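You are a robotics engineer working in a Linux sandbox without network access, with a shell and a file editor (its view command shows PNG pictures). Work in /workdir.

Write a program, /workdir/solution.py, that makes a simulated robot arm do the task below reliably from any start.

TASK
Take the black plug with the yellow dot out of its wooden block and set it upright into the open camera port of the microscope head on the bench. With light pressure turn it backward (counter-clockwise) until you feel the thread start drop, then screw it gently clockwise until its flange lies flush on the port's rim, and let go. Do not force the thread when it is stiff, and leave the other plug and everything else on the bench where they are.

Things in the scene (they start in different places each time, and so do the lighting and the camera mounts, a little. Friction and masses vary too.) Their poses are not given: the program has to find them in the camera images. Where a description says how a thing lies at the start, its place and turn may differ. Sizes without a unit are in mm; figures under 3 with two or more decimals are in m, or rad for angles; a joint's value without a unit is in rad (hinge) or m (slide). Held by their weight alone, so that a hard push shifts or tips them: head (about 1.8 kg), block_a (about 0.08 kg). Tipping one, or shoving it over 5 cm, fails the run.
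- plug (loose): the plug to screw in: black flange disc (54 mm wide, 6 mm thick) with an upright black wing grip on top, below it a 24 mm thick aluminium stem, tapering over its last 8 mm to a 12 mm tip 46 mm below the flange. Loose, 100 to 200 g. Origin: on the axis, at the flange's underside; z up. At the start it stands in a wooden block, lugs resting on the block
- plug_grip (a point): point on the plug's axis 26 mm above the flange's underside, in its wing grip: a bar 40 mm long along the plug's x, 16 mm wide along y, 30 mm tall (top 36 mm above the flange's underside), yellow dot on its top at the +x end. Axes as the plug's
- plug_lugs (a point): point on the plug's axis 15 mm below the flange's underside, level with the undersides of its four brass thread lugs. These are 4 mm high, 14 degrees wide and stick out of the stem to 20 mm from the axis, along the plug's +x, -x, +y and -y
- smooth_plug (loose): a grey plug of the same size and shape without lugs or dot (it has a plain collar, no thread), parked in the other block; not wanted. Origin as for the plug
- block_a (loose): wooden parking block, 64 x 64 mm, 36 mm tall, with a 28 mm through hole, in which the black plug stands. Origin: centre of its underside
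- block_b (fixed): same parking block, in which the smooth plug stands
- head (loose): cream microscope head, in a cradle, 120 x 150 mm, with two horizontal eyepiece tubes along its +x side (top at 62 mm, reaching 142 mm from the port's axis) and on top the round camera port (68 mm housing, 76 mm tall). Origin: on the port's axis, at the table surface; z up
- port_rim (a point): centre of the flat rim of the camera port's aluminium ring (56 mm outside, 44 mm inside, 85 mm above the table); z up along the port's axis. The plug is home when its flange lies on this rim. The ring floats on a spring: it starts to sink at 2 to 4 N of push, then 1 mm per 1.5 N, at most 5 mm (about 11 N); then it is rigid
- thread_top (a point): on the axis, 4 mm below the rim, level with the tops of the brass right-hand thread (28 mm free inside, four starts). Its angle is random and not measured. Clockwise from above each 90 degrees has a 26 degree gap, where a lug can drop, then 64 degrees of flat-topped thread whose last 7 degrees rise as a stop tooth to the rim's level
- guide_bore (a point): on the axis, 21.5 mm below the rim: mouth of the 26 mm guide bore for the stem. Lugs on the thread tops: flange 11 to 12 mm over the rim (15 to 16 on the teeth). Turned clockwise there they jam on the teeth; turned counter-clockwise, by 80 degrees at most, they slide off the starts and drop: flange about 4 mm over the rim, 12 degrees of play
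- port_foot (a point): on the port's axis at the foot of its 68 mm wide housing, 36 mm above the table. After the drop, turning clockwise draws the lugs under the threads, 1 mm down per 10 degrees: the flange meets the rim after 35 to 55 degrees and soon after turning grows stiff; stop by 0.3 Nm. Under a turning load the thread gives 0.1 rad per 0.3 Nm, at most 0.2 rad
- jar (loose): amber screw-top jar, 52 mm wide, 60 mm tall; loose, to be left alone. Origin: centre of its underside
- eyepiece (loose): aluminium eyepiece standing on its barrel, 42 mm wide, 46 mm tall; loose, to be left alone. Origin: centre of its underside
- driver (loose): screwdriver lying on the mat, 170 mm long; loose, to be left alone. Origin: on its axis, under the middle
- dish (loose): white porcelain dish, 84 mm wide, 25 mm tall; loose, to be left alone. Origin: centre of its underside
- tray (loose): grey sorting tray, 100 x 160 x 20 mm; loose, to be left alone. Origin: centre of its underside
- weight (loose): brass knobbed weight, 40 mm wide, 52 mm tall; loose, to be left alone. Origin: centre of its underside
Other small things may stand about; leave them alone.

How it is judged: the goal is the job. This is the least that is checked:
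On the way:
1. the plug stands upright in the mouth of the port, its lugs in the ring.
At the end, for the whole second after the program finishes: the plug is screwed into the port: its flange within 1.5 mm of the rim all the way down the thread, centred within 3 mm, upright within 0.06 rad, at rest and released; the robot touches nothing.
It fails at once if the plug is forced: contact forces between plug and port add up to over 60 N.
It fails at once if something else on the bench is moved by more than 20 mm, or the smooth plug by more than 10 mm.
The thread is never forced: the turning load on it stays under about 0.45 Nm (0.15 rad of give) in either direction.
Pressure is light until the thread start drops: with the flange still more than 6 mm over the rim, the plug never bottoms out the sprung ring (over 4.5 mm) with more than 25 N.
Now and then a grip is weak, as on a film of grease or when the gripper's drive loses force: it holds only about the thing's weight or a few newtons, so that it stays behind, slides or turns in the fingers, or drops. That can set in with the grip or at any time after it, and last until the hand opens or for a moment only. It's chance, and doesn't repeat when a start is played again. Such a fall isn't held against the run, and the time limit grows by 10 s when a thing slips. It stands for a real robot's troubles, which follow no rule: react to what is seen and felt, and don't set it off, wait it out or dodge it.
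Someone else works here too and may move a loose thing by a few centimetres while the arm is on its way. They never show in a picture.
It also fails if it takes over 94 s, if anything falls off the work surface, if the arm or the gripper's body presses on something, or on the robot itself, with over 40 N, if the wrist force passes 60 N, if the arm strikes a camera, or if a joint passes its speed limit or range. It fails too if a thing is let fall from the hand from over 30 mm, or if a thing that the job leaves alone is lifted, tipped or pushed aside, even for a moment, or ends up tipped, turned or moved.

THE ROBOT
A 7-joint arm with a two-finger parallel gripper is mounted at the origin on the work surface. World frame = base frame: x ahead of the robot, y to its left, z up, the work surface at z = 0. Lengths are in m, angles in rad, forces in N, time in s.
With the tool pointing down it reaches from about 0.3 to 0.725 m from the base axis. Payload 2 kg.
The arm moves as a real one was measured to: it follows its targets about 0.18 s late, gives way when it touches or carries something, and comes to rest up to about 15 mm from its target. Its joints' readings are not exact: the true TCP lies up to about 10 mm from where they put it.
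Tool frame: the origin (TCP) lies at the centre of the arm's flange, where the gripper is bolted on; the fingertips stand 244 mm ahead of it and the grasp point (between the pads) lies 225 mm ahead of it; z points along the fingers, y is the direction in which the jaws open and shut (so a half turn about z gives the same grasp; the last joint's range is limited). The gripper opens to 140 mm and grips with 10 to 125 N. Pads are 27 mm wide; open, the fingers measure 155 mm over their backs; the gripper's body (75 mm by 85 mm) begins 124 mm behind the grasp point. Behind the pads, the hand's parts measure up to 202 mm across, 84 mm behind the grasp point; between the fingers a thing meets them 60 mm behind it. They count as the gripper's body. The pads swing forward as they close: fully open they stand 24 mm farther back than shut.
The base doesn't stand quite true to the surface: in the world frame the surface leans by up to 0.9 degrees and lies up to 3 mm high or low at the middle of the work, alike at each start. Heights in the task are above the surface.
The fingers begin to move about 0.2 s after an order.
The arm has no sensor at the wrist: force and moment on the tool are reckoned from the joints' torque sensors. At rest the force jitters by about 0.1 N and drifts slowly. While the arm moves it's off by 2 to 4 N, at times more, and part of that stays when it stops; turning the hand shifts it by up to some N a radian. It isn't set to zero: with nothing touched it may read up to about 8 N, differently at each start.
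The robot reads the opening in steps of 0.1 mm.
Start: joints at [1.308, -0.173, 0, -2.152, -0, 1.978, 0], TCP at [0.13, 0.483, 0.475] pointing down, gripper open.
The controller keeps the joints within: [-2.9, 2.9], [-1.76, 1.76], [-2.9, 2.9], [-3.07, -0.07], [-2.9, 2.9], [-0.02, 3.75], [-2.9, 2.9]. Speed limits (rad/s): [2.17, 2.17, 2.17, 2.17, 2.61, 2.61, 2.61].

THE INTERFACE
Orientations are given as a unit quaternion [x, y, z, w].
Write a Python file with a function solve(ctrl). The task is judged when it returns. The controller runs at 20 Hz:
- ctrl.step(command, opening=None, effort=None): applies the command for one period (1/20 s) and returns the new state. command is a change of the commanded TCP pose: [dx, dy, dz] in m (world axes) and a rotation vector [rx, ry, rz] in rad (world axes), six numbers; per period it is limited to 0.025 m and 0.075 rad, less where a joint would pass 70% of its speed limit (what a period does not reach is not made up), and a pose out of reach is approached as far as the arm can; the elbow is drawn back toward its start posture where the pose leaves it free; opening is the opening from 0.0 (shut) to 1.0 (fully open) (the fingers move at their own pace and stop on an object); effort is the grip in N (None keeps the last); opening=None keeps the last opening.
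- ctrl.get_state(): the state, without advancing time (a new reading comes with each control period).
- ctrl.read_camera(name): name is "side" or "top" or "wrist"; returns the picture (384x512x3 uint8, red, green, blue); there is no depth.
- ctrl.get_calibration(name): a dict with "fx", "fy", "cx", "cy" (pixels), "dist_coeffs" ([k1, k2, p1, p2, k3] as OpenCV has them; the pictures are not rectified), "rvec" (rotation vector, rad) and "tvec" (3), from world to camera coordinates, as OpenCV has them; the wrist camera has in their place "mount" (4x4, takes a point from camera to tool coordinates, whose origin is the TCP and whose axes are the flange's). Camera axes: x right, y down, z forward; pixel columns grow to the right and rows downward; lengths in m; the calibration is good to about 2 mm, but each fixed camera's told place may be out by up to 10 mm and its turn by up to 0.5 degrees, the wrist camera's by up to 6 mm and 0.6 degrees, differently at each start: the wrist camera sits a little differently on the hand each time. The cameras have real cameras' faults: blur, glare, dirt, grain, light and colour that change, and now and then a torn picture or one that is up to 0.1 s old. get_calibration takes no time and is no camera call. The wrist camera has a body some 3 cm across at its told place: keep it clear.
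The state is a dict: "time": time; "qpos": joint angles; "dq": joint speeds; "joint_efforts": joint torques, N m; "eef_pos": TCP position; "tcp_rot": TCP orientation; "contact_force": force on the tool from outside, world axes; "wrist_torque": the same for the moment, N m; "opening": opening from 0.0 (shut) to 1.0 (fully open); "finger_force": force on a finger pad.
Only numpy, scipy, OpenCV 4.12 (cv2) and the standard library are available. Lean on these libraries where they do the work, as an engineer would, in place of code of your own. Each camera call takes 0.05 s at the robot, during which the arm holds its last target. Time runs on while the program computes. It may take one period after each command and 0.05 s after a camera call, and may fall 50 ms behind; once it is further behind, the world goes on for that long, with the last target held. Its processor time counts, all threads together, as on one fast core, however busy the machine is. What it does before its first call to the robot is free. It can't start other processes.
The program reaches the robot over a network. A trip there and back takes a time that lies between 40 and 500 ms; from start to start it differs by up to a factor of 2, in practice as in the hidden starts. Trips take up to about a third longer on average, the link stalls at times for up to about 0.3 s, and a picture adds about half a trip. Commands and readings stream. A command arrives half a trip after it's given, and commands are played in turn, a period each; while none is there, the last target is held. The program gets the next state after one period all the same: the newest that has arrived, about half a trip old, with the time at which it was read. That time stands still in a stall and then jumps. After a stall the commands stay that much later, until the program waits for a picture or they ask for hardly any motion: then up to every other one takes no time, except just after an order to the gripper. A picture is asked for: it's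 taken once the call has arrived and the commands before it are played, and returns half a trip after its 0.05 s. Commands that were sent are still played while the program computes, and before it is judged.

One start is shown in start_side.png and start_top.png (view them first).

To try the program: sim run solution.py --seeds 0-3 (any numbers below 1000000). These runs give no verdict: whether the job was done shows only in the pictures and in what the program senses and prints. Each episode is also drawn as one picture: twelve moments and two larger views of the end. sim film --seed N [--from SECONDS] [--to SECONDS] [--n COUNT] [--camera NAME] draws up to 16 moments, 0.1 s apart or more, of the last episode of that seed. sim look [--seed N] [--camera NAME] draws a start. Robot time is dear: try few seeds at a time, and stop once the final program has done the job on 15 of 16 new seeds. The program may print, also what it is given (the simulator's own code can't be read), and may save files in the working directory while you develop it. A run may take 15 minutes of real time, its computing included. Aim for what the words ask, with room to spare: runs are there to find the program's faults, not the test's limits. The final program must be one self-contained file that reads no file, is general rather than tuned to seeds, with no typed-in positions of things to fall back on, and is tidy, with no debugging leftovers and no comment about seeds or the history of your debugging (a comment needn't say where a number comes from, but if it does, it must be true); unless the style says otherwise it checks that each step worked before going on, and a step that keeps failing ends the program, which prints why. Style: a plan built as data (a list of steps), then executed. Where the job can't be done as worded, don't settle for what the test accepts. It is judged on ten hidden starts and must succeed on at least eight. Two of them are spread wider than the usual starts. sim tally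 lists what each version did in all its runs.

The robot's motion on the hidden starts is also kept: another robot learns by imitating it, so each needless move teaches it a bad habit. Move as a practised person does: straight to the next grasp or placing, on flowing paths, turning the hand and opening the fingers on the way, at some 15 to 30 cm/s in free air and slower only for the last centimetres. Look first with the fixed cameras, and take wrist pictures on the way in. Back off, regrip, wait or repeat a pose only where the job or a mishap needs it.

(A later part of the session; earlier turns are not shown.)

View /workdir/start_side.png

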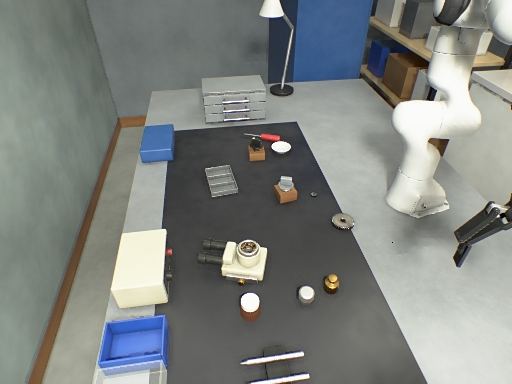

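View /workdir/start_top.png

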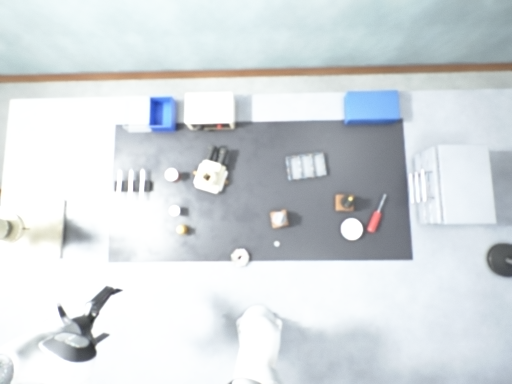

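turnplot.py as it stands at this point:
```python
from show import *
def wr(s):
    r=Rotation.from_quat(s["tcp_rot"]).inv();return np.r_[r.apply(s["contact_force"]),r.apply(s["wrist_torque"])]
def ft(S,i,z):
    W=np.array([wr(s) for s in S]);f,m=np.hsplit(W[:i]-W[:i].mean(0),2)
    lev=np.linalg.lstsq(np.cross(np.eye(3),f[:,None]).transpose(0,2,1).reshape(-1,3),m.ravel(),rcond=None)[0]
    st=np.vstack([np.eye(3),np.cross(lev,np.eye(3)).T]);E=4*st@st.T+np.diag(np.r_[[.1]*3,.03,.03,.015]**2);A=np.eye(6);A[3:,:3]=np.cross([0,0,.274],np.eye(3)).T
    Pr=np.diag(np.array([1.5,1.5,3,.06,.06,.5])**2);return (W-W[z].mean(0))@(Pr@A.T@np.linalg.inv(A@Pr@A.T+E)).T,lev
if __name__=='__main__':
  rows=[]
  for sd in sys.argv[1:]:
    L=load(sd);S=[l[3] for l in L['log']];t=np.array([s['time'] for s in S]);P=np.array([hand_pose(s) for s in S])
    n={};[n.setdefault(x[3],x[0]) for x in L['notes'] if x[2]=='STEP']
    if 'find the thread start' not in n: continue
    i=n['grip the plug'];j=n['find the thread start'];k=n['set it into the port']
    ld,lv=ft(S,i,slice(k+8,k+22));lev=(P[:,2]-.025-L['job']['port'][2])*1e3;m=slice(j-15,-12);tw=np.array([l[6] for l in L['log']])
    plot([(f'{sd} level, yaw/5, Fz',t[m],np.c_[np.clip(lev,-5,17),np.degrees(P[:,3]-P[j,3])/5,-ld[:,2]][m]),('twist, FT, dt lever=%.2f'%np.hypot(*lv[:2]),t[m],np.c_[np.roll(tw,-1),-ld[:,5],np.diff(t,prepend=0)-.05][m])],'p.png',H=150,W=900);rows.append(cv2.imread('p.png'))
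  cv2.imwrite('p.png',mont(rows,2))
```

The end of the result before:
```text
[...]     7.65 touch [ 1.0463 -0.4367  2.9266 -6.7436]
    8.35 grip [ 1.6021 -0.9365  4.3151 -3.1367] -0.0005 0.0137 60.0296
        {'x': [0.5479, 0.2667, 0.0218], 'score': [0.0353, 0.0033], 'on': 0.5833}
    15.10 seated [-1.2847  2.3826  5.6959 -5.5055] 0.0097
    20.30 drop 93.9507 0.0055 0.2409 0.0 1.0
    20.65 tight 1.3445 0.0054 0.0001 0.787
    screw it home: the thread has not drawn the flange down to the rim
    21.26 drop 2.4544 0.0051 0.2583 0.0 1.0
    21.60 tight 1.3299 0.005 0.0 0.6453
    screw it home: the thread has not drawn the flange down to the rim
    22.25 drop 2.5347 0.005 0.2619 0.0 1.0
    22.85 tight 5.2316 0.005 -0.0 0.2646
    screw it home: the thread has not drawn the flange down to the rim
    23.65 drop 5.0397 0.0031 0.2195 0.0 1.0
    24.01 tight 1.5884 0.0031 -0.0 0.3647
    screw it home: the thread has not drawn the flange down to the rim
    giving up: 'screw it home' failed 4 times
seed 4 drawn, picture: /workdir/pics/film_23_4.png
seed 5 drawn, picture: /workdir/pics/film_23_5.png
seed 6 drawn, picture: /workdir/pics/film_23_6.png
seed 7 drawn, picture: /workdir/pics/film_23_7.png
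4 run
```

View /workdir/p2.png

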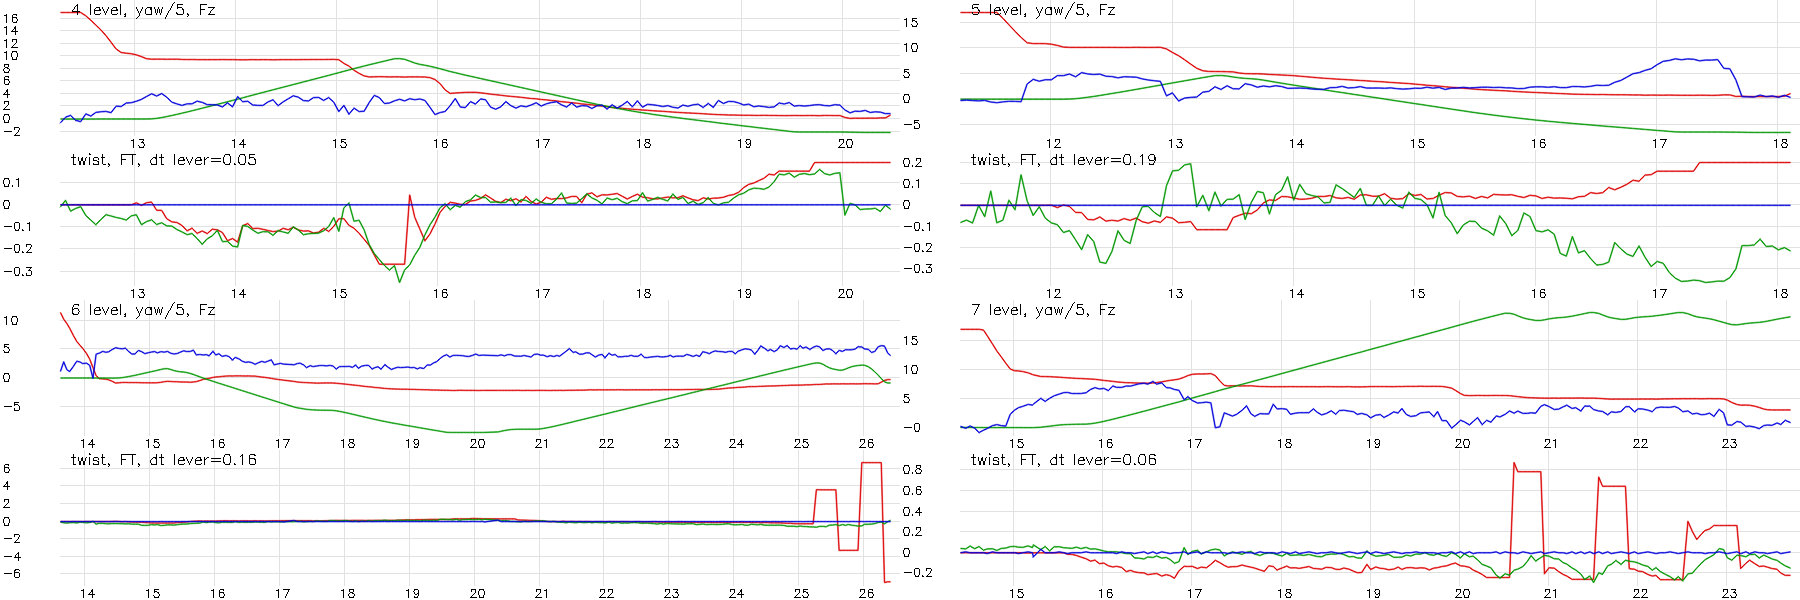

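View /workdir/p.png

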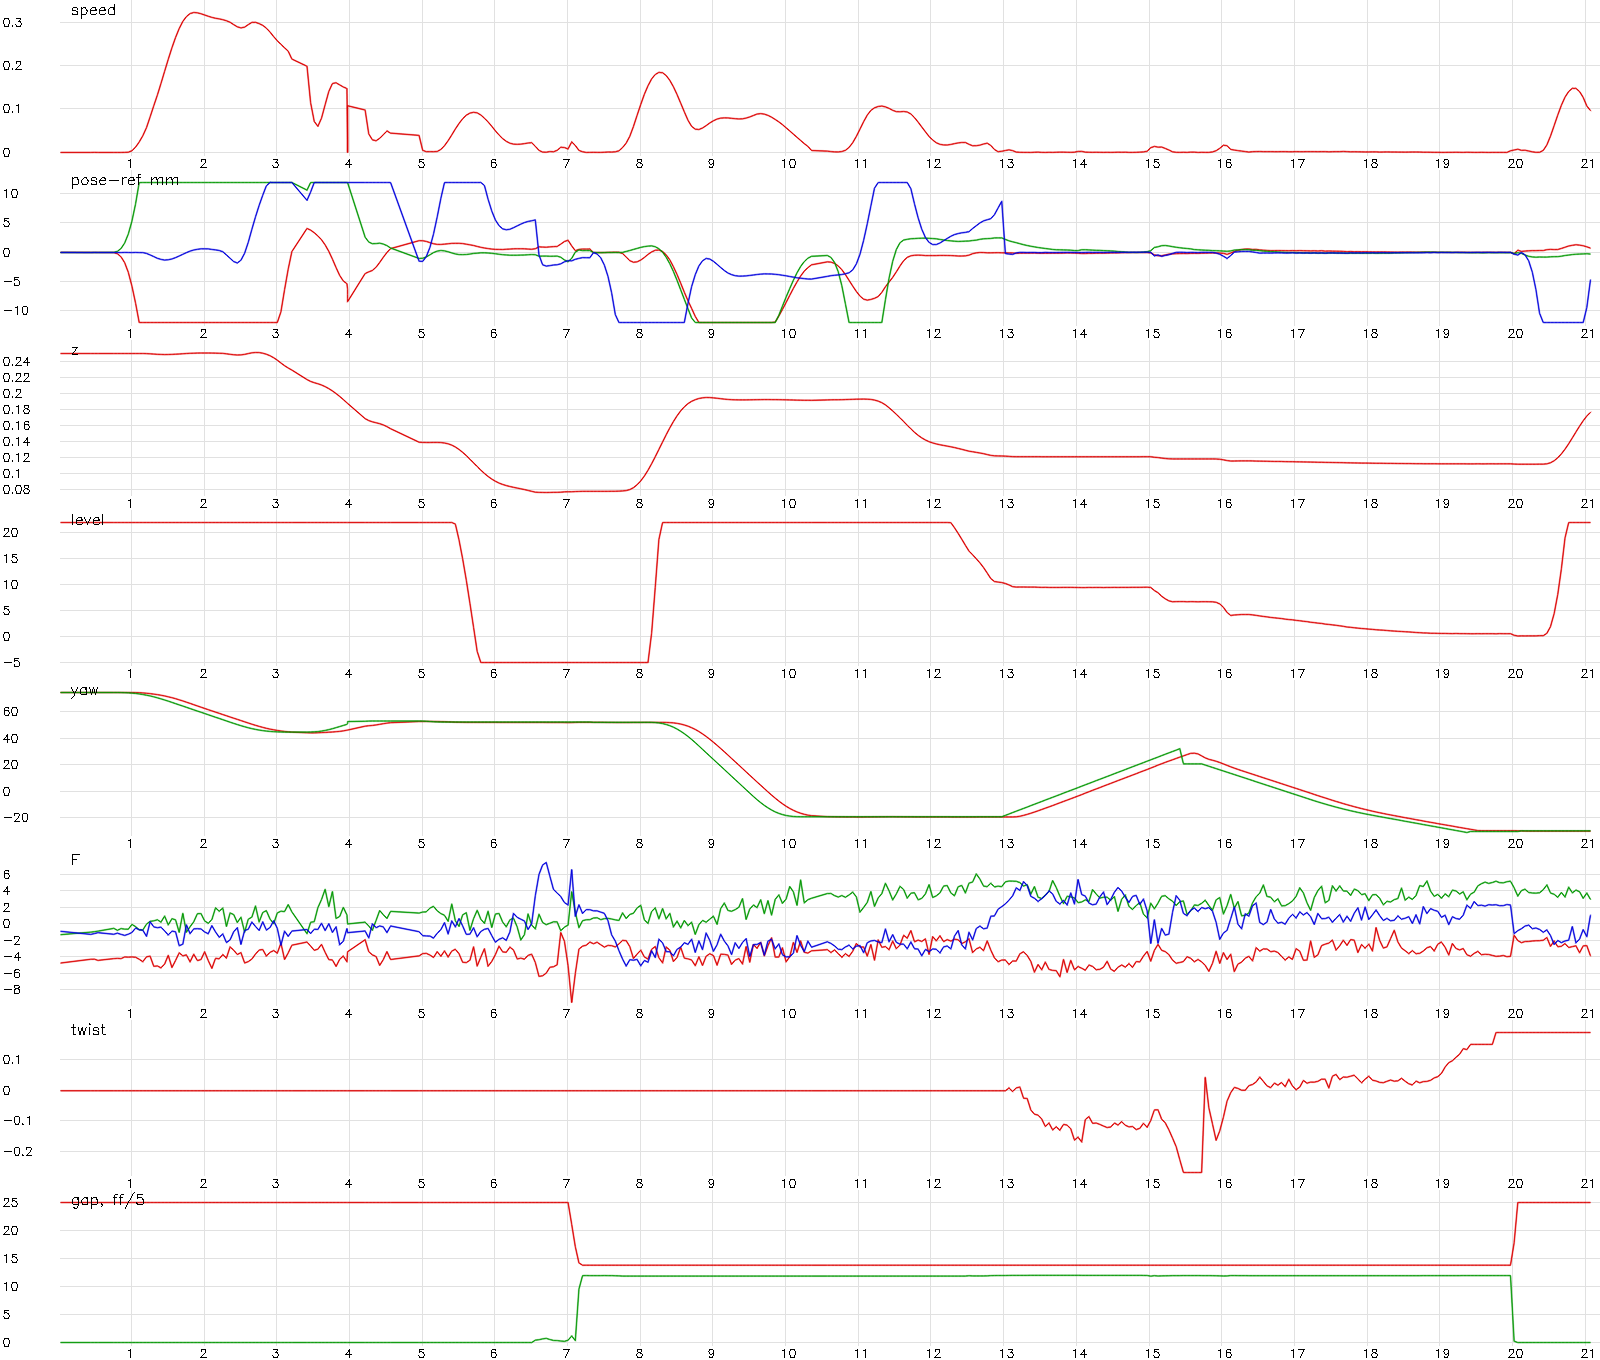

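```bash
cd /workdir; cat > lat.py <<'E'
from turnplot import *
PP=[]
for sd in sys.argv[1:]:
    L=load(sd);S=[l[3] for l in L['log']];n={};[n.setdefault(x[3],x[0]) for x in L['notes'] if x[2]=='STEP'];k=n['set it into the port'];J=L['job']
    ld,_=ft(S,n['grip the plug'],slice(k+8,k+18));t=np.array([s['time'] for s in S]);R=Rotation.from_quat([s['tcp_rot'] for s in S]);E=np.array([s['eef_pos'] for s in S])
    stem=E+R.apply([J['offset'],0,.275]);m=slice(k+15,-15);lev=(np.array([hand_pose(s)[2] for s in S])-.025-J['port'][2])*1e3
    plot([(f'{sd} stem-port xy mm, level/10, tilt xy deg',t[m],np.c_[(stem-J['port'])[:,:2]*1e3,lev/10,np.degrees(R.as_matrix()[:,:2,2])][m].clip(-5,6)),('F world',t[m],R.apply(ld[:,:3])[m])],'p.png',H=200,W=900);PP.append(cv2.imread('p.png'))
cv2.imwrite('p.png',mont(PP,2))
E
python3 lat.py 0 4 5 6 7; python3 show.py v 6 7
```

View /workdir/p.png

View /workdir/m.png

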